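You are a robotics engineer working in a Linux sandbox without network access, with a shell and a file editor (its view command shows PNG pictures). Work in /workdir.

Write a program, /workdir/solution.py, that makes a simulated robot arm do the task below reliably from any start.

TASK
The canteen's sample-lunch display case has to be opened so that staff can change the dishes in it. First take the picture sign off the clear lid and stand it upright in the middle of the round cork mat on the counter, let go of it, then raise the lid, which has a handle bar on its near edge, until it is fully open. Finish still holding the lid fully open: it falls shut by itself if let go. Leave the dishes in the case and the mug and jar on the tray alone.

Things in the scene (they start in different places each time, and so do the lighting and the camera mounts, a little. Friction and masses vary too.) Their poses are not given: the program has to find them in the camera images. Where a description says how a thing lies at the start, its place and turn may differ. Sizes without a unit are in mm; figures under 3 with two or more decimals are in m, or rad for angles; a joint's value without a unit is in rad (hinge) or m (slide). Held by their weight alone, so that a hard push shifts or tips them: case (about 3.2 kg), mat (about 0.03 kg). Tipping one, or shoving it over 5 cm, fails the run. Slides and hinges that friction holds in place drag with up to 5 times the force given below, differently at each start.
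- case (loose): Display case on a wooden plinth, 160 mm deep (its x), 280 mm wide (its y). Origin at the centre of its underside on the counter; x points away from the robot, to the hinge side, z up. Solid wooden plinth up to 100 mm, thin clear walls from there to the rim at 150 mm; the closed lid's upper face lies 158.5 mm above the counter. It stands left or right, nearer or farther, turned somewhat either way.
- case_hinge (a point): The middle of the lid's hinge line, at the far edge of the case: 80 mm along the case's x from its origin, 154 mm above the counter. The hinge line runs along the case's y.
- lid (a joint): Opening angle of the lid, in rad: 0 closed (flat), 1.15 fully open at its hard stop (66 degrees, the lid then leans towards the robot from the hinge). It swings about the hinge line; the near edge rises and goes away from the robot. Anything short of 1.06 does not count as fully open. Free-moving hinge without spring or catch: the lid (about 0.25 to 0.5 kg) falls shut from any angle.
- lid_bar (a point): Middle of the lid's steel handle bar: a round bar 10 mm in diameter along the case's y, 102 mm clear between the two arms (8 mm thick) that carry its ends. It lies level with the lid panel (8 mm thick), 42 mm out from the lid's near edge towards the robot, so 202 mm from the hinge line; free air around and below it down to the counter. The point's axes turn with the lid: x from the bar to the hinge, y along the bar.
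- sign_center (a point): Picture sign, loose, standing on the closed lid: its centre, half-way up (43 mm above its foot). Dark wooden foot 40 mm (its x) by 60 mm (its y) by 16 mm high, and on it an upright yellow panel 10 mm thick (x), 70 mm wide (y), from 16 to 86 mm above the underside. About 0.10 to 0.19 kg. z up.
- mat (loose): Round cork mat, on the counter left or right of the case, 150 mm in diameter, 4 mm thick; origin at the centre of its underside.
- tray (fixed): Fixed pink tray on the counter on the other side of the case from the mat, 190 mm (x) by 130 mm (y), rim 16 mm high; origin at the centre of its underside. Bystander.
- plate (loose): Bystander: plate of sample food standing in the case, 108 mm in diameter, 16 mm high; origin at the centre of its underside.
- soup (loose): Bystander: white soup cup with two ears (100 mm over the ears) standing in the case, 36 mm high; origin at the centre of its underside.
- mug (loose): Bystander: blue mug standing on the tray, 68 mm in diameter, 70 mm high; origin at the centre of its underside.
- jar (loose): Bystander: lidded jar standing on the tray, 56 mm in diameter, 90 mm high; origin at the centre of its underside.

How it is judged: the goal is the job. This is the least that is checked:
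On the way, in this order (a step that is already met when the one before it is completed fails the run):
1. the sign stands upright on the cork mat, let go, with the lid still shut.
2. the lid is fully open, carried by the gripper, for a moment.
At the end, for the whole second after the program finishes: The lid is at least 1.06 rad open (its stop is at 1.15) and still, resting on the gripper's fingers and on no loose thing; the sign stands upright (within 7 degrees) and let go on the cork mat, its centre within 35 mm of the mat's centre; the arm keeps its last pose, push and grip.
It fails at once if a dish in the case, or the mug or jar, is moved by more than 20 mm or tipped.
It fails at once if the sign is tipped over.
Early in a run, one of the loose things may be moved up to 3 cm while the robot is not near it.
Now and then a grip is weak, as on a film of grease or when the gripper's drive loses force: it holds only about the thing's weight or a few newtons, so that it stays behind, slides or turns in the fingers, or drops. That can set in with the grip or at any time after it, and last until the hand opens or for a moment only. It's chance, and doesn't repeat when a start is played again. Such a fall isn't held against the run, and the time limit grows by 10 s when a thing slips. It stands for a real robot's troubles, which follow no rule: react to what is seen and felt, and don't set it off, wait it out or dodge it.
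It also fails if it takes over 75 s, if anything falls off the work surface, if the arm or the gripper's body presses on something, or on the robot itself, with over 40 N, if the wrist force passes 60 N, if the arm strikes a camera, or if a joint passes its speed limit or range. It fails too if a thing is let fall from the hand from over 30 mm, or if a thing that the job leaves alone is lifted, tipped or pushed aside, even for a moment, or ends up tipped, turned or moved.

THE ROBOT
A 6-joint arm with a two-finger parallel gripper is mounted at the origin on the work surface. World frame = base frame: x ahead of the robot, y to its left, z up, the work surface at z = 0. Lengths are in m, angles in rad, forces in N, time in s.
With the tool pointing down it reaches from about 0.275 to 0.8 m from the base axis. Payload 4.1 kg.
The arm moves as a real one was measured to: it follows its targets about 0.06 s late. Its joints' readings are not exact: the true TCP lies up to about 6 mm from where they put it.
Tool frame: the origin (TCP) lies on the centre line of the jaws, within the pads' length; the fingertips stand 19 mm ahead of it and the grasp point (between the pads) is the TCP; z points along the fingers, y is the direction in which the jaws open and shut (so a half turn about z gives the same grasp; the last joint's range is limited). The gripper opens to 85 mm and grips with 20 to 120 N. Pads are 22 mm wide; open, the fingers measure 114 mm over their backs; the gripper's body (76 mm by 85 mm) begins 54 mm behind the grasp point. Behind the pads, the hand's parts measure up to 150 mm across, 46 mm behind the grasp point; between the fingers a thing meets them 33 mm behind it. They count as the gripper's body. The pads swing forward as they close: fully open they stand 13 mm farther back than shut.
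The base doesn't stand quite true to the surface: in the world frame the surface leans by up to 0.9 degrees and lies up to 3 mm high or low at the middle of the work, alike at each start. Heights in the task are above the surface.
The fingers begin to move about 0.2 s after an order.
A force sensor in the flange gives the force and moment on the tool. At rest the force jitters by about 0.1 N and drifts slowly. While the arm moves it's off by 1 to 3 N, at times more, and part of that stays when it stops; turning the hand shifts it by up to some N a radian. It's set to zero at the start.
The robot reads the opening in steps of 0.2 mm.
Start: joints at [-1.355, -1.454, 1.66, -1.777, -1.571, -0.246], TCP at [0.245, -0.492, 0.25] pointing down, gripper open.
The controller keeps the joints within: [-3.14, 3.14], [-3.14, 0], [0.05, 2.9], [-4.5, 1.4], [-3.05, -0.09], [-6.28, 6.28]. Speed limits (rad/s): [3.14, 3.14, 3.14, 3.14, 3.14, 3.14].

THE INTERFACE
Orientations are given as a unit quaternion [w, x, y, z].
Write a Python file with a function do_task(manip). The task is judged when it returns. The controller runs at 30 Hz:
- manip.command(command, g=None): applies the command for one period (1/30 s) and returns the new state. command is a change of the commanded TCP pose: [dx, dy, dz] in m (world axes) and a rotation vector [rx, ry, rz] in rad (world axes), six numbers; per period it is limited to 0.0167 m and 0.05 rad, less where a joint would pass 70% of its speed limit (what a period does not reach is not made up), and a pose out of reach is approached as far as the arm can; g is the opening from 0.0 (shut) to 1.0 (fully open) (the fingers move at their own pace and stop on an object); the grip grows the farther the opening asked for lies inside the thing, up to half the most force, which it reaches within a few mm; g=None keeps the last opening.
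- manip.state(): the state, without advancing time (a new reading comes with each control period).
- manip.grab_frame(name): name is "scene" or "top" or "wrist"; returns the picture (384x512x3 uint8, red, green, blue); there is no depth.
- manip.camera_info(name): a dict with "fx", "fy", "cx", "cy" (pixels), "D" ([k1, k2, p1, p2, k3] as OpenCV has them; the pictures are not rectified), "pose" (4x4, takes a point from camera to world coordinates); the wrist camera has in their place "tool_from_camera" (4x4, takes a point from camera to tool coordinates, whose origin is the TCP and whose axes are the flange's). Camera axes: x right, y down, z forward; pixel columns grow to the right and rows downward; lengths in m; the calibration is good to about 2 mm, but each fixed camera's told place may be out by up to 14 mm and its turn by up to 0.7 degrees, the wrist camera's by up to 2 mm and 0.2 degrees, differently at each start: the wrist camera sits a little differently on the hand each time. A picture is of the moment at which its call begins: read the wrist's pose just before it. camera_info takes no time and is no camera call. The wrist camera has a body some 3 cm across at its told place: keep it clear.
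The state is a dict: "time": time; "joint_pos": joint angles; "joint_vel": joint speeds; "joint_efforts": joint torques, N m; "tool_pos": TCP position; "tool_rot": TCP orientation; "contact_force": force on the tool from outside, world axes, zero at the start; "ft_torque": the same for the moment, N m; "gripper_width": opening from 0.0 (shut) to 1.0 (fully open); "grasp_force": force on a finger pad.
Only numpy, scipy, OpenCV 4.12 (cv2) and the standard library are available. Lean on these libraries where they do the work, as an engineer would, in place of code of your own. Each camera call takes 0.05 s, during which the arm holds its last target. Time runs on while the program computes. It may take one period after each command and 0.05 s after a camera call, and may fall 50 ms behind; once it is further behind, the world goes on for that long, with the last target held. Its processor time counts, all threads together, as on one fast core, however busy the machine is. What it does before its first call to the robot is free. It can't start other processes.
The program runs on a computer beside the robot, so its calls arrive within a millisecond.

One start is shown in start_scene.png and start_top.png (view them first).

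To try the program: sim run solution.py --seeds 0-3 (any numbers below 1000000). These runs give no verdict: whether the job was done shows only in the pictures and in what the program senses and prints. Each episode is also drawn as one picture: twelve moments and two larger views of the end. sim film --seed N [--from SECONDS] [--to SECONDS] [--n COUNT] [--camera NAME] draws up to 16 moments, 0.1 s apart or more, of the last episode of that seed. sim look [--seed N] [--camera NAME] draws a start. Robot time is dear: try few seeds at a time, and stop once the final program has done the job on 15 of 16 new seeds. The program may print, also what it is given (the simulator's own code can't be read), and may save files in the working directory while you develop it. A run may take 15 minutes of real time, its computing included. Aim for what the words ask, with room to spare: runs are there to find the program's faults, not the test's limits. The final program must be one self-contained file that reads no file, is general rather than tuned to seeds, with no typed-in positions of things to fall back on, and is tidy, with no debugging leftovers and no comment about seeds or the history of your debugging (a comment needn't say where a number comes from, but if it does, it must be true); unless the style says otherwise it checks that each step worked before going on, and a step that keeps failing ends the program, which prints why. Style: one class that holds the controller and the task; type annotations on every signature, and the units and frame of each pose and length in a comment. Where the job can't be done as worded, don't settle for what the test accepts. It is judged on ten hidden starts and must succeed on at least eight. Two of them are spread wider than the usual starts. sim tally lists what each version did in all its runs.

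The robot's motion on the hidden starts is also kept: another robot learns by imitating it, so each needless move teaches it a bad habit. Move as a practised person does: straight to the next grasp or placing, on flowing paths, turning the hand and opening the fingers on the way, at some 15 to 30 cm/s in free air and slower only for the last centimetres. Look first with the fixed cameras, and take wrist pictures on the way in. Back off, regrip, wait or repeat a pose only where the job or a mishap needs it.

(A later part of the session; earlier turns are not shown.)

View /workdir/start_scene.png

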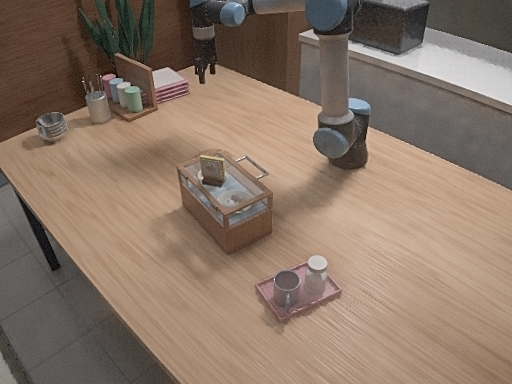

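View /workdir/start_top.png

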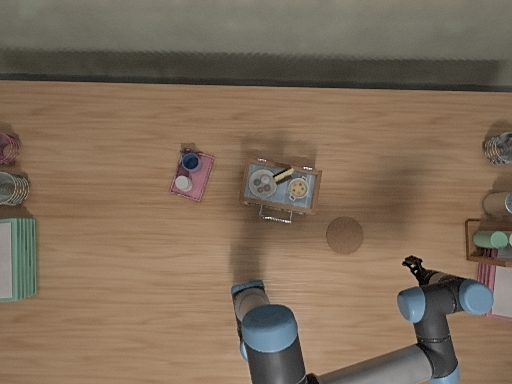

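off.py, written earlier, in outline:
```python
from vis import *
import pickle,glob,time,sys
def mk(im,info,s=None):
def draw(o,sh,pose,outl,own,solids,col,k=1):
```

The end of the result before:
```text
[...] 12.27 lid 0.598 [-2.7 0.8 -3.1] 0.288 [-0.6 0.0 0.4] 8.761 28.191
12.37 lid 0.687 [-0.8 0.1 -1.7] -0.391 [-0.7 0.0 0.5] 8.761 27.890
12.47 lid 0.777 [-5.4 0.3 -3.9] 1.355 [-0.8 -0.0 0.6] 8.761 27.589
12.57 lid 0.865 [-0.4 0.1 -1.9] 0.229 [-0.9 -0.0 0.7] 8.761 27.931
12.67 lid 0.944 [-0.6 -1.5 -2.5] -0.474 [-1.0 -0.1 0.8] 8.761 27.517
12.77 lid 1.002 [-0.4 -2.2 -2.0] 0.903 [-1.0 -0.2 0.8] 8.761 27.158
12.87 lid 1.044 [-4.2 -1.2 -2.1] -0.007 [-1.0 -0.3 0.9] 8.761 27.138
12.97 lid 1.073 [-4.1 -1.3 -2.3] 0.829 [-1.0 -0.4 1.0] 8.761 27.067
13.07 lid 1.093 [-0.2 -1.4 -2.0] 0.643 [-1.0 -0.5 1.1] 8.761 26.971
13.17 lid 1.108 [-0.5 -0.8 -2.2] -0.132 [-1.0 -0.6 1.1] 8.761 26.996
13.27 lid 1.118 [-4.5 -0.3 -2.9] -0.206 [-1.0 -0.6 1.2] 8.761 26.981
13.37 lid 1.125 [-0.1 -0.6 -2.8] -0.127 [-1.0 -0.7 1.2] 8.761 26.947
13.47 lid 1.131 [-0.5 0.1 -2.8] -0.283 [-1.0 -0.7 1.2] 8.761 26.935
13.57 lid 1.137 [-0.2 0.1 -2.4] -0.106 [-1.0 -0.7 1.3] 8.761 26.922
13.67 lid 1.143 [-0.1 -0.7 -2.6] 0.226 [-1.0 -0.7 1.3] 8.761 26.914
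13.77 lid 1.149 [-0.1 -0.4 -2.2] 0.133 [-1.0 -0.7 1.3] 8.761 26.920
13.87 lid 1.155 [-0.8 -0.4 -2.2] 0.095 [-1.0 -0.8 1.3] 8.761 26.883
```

```bash
cd /workdir; cat > z1.py <<'E'
from off import *
out=[]
for s in (0,1,2,3):
    d=pickle.load(open(f'd/s{s}.pkl','rb'))
    for k in (4,7):
        n,st,i,im=d['frames'][k]; sh=mk(im,i,st); T=sh['solids'][0][0]
        g=T@pose_of((0,0,.061),(math.pi,0,0))@pose_of((0,0,0),(0,0,math.pi/2))
        p,share,n=fit_outline(sh,g,(0.0015, 0.004, 0.008, 0.06, 0.003, 0.003),SIGN_OUTLINE,SIGN_BOXES,[],(.003,.0015,.0008))
        print(desc(np.linalg.inv(T)@p),share)
        o=cv2.resize(im[...,::-1],None,fx=4,fy=4,interpolation=cv2.INTER_CUBIC); draw(o,sh,p,SIGN_OUTLINE,SIGN_BOXES,[],(0,0,255),4)
        out.append(o[600:1536,880:1340])
cv2.imwrite('m.png',np.vstack([np.hstack(out[:4]),np.hstack(out[4:])]))
E
python3 z1.py
```

View /workdir/m.png

```text
[   0.     0.9   59.7 -179.4    0.   -90. ] 0.7849462365591398
[ -0.4   1.2  62.5 179.8   0.  -90. ] 0.7717391304347826
[  -1.2   -0.7   62.2 -179.5    0.   -90. ] 0.8369565217391305
[  -1.3   -0.7   62.9 -179.9    0.   -90. ] 0.8478260869565217
[  -0.2    0.8   60.8 -179.7    0.   -90. ] 0.7717391304347826
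[  -0.8    1.    62.9 -179.8    0.   -90. ] 0.8152173913043478
[  -0.3    0.7   63.5 -180.     0.   -90. ] 0.7659574468085106
[   0.     0.4   61.4 -179.1   -0.   -90. ] 0.7127659574468085
```

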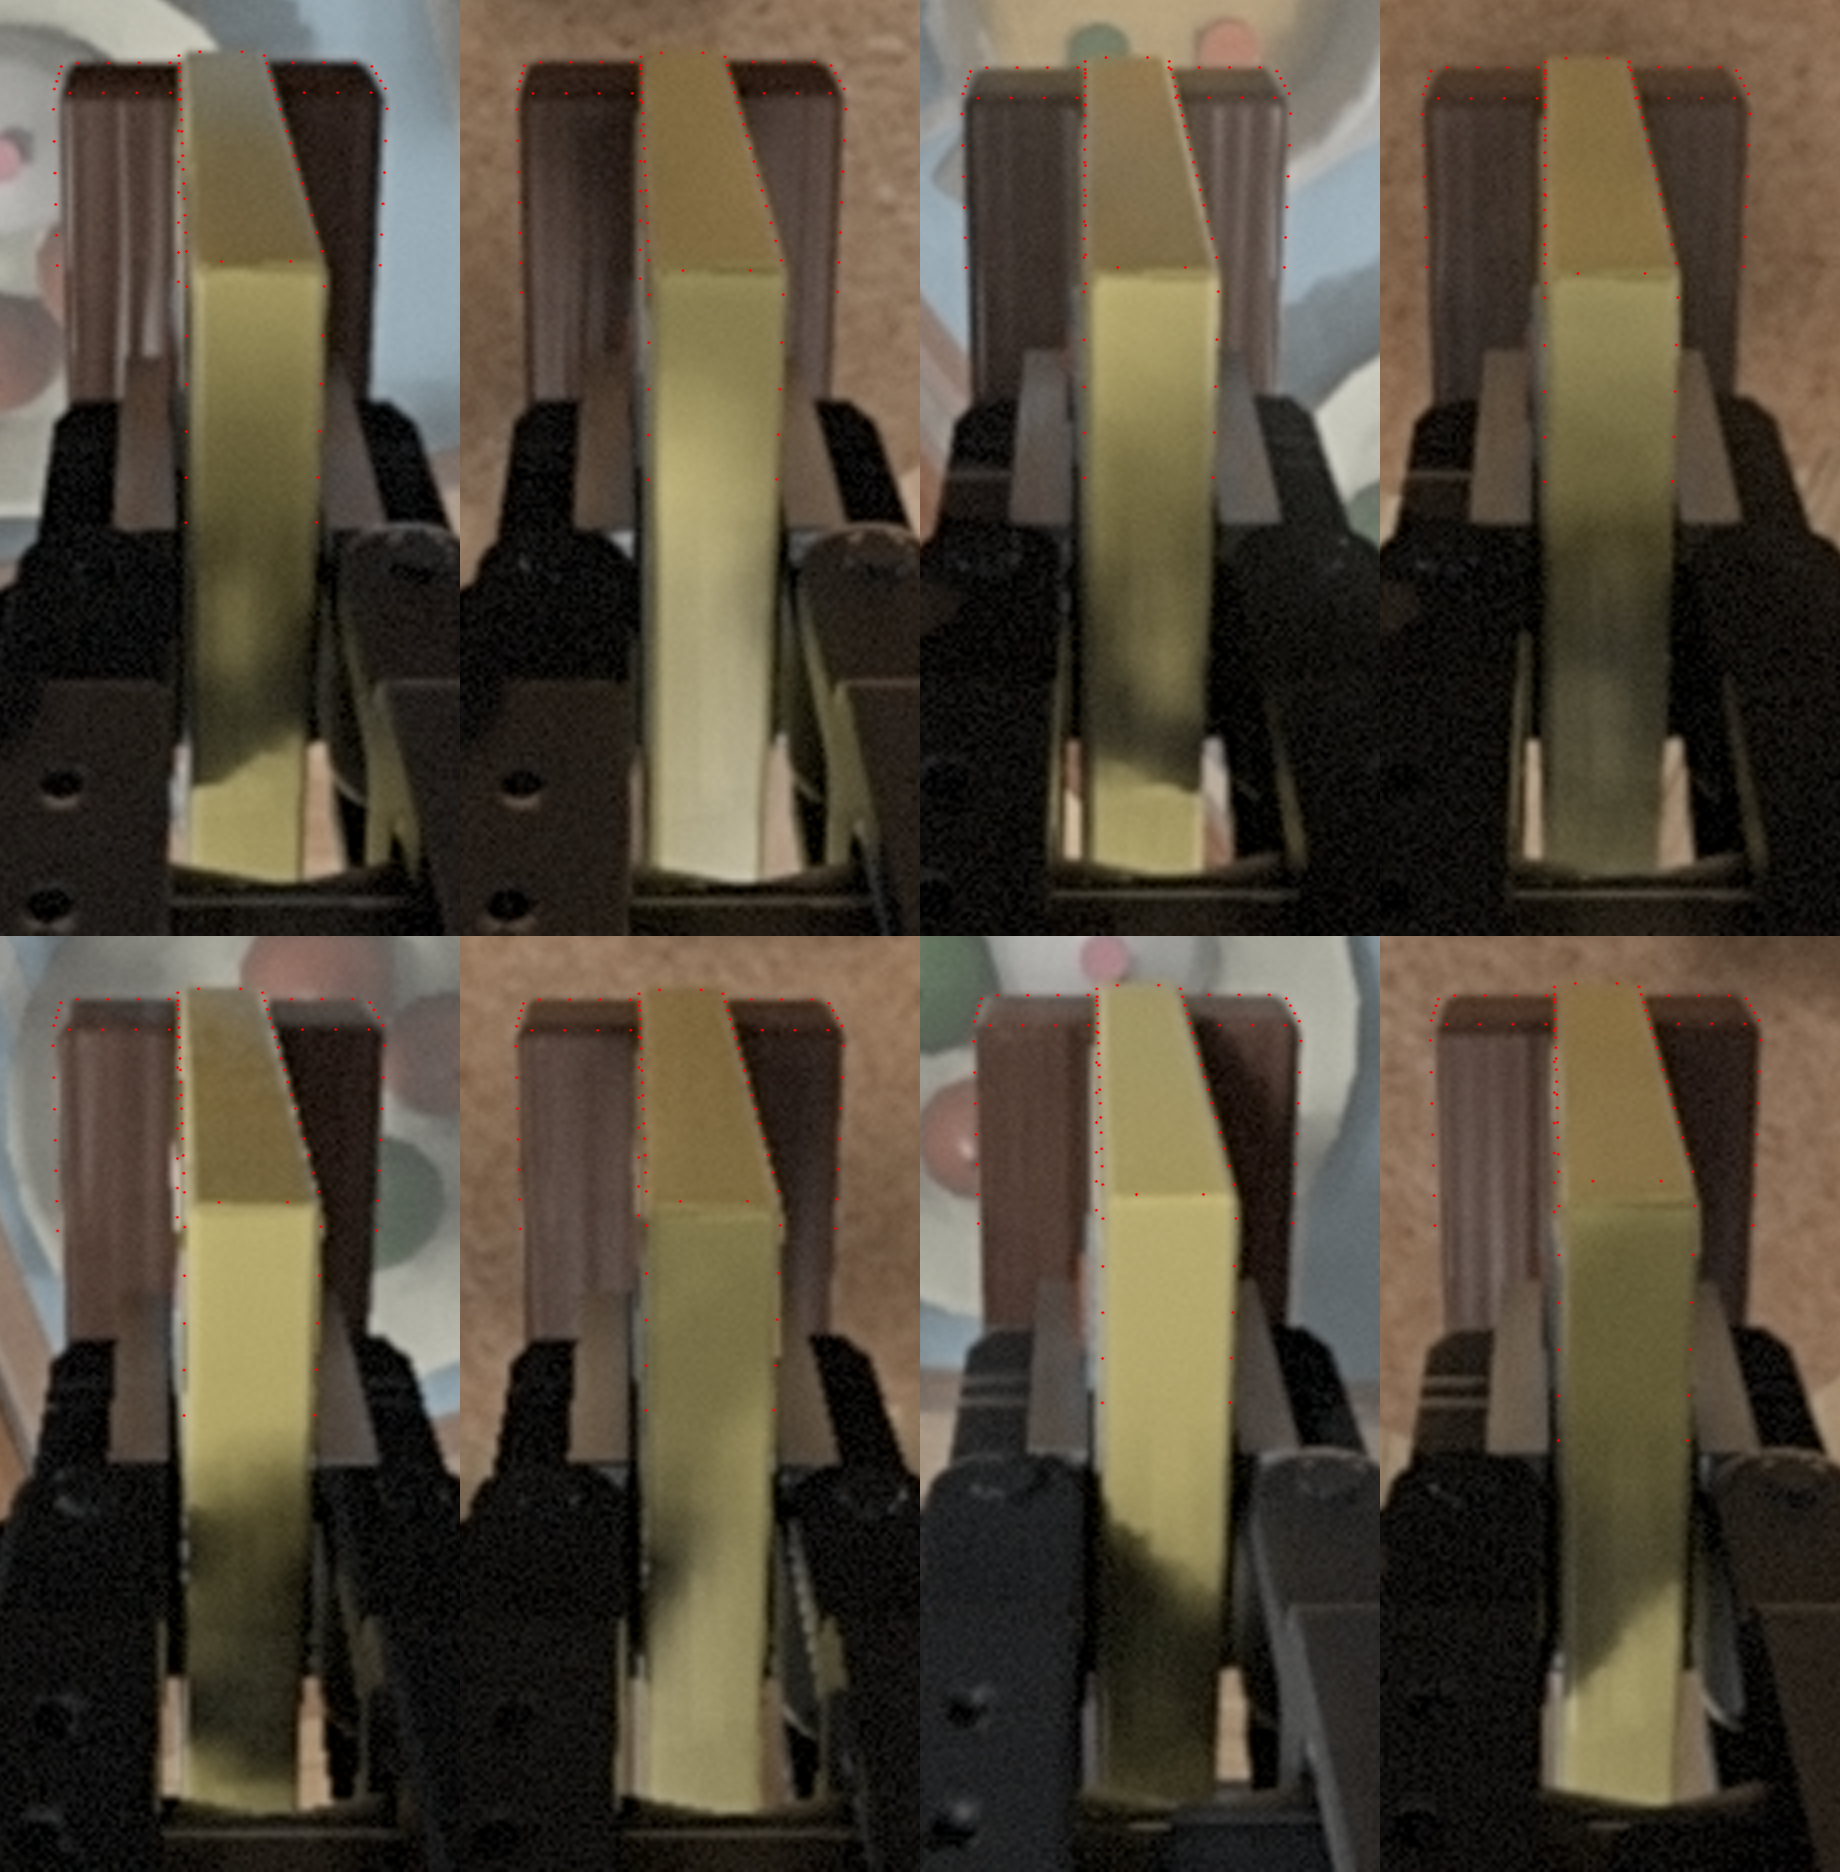

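```bash
cd /workdir; cat > z2.py <<'E'
from off import *
import re
def parse(l):
    v=np.array(re.findall(r'\[([^\]]*)\]',l)[-1].split(),float); return pose_of(v[:3]/1e3,Rotation.from_euler('xyz',v[3:],degrees=True).as_rotvec())
if __name__=='__main__':
  out=[]
  for s in (0,1,2,3):
    d=pickle.load(open(f'd/s{s}.pkl','rb'))
    L=[l for l in d['txt'] if re.search(r' case [\d.]+ ',l)]; c0=parse(L[2])
    for k in (-3,-2,-1):
        n,st,i,im=d['frames'][k]; sh=mk(im,i,st); T=sh['solids'][0][0]
        for win in ((.004,.002,.001),(.0025,.0015,.001)):
            R=[]
            for off in [(0,0,0),(3,0,0),(-3,0,0),(0,3,0),(0,-3,0),(0,0,3),(0,0,-3)]:
                p,share,n=fit_outline(sh,c0@pose_of(np.array(off)/1e3),(0.003, 0.003, 0.003, 0.003, 0.003, 0.004),CASE_OUTLINE,CASE_BOXES,[],win)
                b=(apply(p,(-.122,0,.154))-apply(c0,(-.122,0,.154)))@T[:3,:3]*1e3
                R.append('%4.1f,%4.1f,%4.1f(%.2f)'%(*b,share))
            print(s,k,' '.join(R))
        if s in (0,2):
            o=cv2.resize(im[...,::-1],None,fx=2,fy=2,interpolation=cv2.INTER_CUBIC); draw(o,sh,c0,CASE_OUTLINE,CASE_BOXES,[],(0,255,0),2); out.append(o[:,100:750])
  cv2.imwrite('m.png',np.vstack([np.hstack(out[:3]),np.hstack(out[3:])]))
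E
python3 z2.py
```

View /workdir/m.png

```text
0 -3 -2.1, 0.9, 0.3(0.85) -2.7,-2.0, 4.4(0.69) -1.8, 3.8,-2.3(0.67) -2.2, 0.9, 0.5(0.89)  0.4, 0.9, 0.6(0.76) -2.6,-1.9, 3.6(0.70) -2.2, 0.9, 1.1(0.87)
0 -3 -2.1, 0.9, 0.4(0.86) -2.7,-2.0, 4.5(0.75) -1.6, 3.8,-2.7(0.66) -2.2, 0.9, 0.4(0.87)  3.1, 0.9, 1.0(0.72) -2.0, 0.9, 0.1(0.88)  0.2, 1.0, 2.1(0.75)
0 -2 -2.3, 0.7, 1.8(0.82) -2.4,-2.5, 4.4(0.68) -2.4, 3.6,-2.0(0.59) -2.3, 0.6, 1.8(0.81) -2.3, 0.7, 1.8(0.83) -2.2,-1.4, 2.9(0.59) -2.4, 3.5,-0.9(0.63)
0 -2 -2.4, 0.6, 1.8(0.83) -2.4,-2.7, 4.6(0.73) -2.4, 3.6,-1.9(0.61) -2.4, 0.6, 1.7(0.83)  3.1, 0.7, 2.1(0.70) -2.2,-1.3, 2.8(0.59) -2.4, 0.6, 2.0(0.81)
0 -1 -2.3, 1.0, 1.4(0.89) -2.2,-3.1, 6.1(0.59) -2.3, 1.0, 1.2(0.91) -2.4, 1.0, 1.3(0.89)  2.9, 1.0, 1.8(0.84) -2.4, 1.0, 1.1(0.88) -2.3, 1.0, 1.7(0.88)
0 -1 -2.3, 1.0, 1.3(0.90) -2.4,-3.2, 5.8(0.62) -2.3, 0.9, 1.2(0.91) -2.4, 1.0, 1.3(0.88)  3.0, 0.9, 1.7(0.85) -1.9,-0.0,-3.9(0.32) -2.3, 0.9, 1.8(0.92)
1 -3 -1.4, 0.7,-0.2(0.89) -1.7,-1.9, 3.5(0.63) -0.9, 4.1,-4.3(0.68) -1.5, 0.6,-0.0(0.90)  2.5, 0.6, 0.7(0.75) -1.6,-1.6, 1.5(0.57) -1.5, 0.6, 0.6(0.89)
1 -3 -1.4, 0.6,-0.2(0.89) -1.7,-2.1, 3.9(0.70) -1.2, 1.0,-1.3(0.88) -1.6, 0.6, 0.0(0.91)  2.5, 0.5, 0.8(0.70) -1.6,-1.7, 1.6(0.56) -1.5, 0.6, 0.7(0.88)
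1 -2 -1.4, 0.5, 0.2(0.95) -0.9,-3.3, 5.4(0.50) -1.4, 0.5,-0.1(0.92) -1.4, 0.5, 0.1(0.94) -1.4, 0.5, 0.0(0.92) -1.4,-3.4, 2.6(0.52) -1.4, 0.5, 0.3(0.94)
1 -2 -1.4, 0.5, 0.1(0.95) -0.8,-3.4, 5.8(0.55) -1.4, 0.6,-0.2(0.94) -1.4, 0.5, 0.1(0.94)  3.4, 0.4, 0.7(0.72) -1.4, 0.5,-0.1(0.96) -1.4, 0.5, 0.3(0.94)
1 -1 -1.5, 0.5, 0.3(0.95) -2.0,-3.6, 6.5(0.50) -1.4, 0.6,-0.1(0.94) -1.6, 0.5, 0.3(0.95)  1.6, 0.5, 0.3(0.79) -1.5,-3.6, 3.6(0.43) -1.5, 0.5, 0.4(0.95)
1 -1 -1.4, 0.5, 0.3(0.93) -2.0,-3.5, 6.5(0.49) -1.5, 0.6,-0.0(0.88) -1.5, 0.5, 0.3(0.93)  3.7, 0.5, 0.6(0.80) -1.5, 0.5, 0.0(0.92) -1.5, 0.5, 0.4(0.95)
2 -3 -0.0, 0.7,-1.4(0.72) -0.2, 0.6,-0.7(0.72)  0.1, 0.9,-2.0(0.70) -3.5, 0.8,-1.7(0.85)  0.0, 0.8,-1.5(0.74) -3.4, 0.9,-2.2(0.88) -0.3, 0.6,-0.7(0.71)
2 -3 -0.1, 0.8,-1.4(0.72) -0.3, 0.5,-0.6(0.73) -0.0, 0.8,-1.7(0.74) -3.5, 0.8,-1.6(0.88)  2.8, 0.8,-1.6(0.64)  0.0, 0.8,-1.9(0.74) -0.4, 0.6, 0.1(0.64)
2 -2 -3.5, 0.7, 0.2(0.85) -3.6, 0.5, 0.9(0.78) -3.4, 0.9,-0.3(0.80) -3.6, 0.7, 0.1(0.80) -3.5, 0.6, 0.2(0.84) -3.5, 0.6,-0.1(0.83) -3.6, 0.6, 0.8(0.76)
2 -2 -3.5, 0.6, 0.4(0.82) -3.7,-2.0, 3.3(0.62) -3.5, 0.8, 0.1(0.79) -3.5, 0.6, 0.4(0.83)  2.6, 1.1,-1.9(0.55) -3.6, 0.6,-0.1(0.83) -3.7, 0.5, 1.4(0.79)
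2 -1 -0.4, 1.0,-1.6(0.81) -2.7,-0.2, 1.6(0.78) -0.3, 1.1,-1.9(0.85) -3.0, 1.0,-0.9(0.87)  4.7, 1.0,-1.2(0.89) -2.1, 1.0,-1.3(0.86) -1.0, 0.2, 2.6(0.68)
2 -1 -0.4, 1.0,-1.5(0.80) -0.8,-0.1, 1.4(0.70) -0.6, 1.1,-1.6(0.78) -3.4, 0.9,-1.1(0.83)  4.7, 1.0,-1.2(0.85) -0.7, 0.2,-0.3(0.64) -0.9, 1.0, 1.5(0.76)
3 -3 -0.8, 1.9,-1.1(0.86) -1.6,-2.7, 6.0(0.64) -0.7, 2.4,-2.4(0.81) -1.1, 1.7,-0.9(0.78)  2.0, 1.9,-0.8(0.71) -0.8, 1.9,-1.5(0.83) -0.8, 1.8,-0.4(0.85)
3 -3 -0.9, 1.8,-0.8(0.83) -1.6,-2.7, 5.9(0.64) -0.8, 2.0,-1.7(0.79) -1.0, 1.8,-1.1(0.82)  2.0, 1.9,-0.6(0.79) -0.9, 1.8,-1.4(0.82)  1.9, 1.8,-0.2(0.73)
3 -2 -1.2, 2.1,-0.2(0.75) -1.2,-0.5, 3.0(0.67) -1.3, 2.4,-1.2(0.69) -1.5, 2.4,-1.3(0.69) -1.1, 2.1,-0.4(0.72) -1.2,-0.5, 2.4(0.65) -1.2, 1.8, 1.0(0.80)
3 -2 -1.5, 1.4, 0.8(0.81) -1.2,-0.5, 3.1(0.65) -1.1, 2.0,-0.2(0.72) -1.5, 1.4, 0.9(0.83)  1.8, 1.3, 1.3(0.69) -1.3,-0.5, 2.2(0.68) -1.3, 1.4, 1.7(0.75)
3 -1 -0.2, 2.4,-1.9(0.76) -0.8,-4.8, 8.0(0.61) -0.1, 2.5,-2.1(0.74) -0.4, 2.4,-1.7(0.81)  2.1, 2.5,-2.7(0.79) -0.5,-2.5, 4.1(0.70) -0.4, 2.4,-1.4(0.80)
3 -1 -0.2, 2.4,-1.9(0.77) -0.8,-4.8, 8.1(0.56) -0.3, 2.4,-2.0(0.76) -1.5, 2.4,-2.2(0.81)  2.1, 2.5,-2.6(0.78) -0.6,-2.5, 4.1(0.69) -0.3, 2.4,-1.5(0.80)
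```

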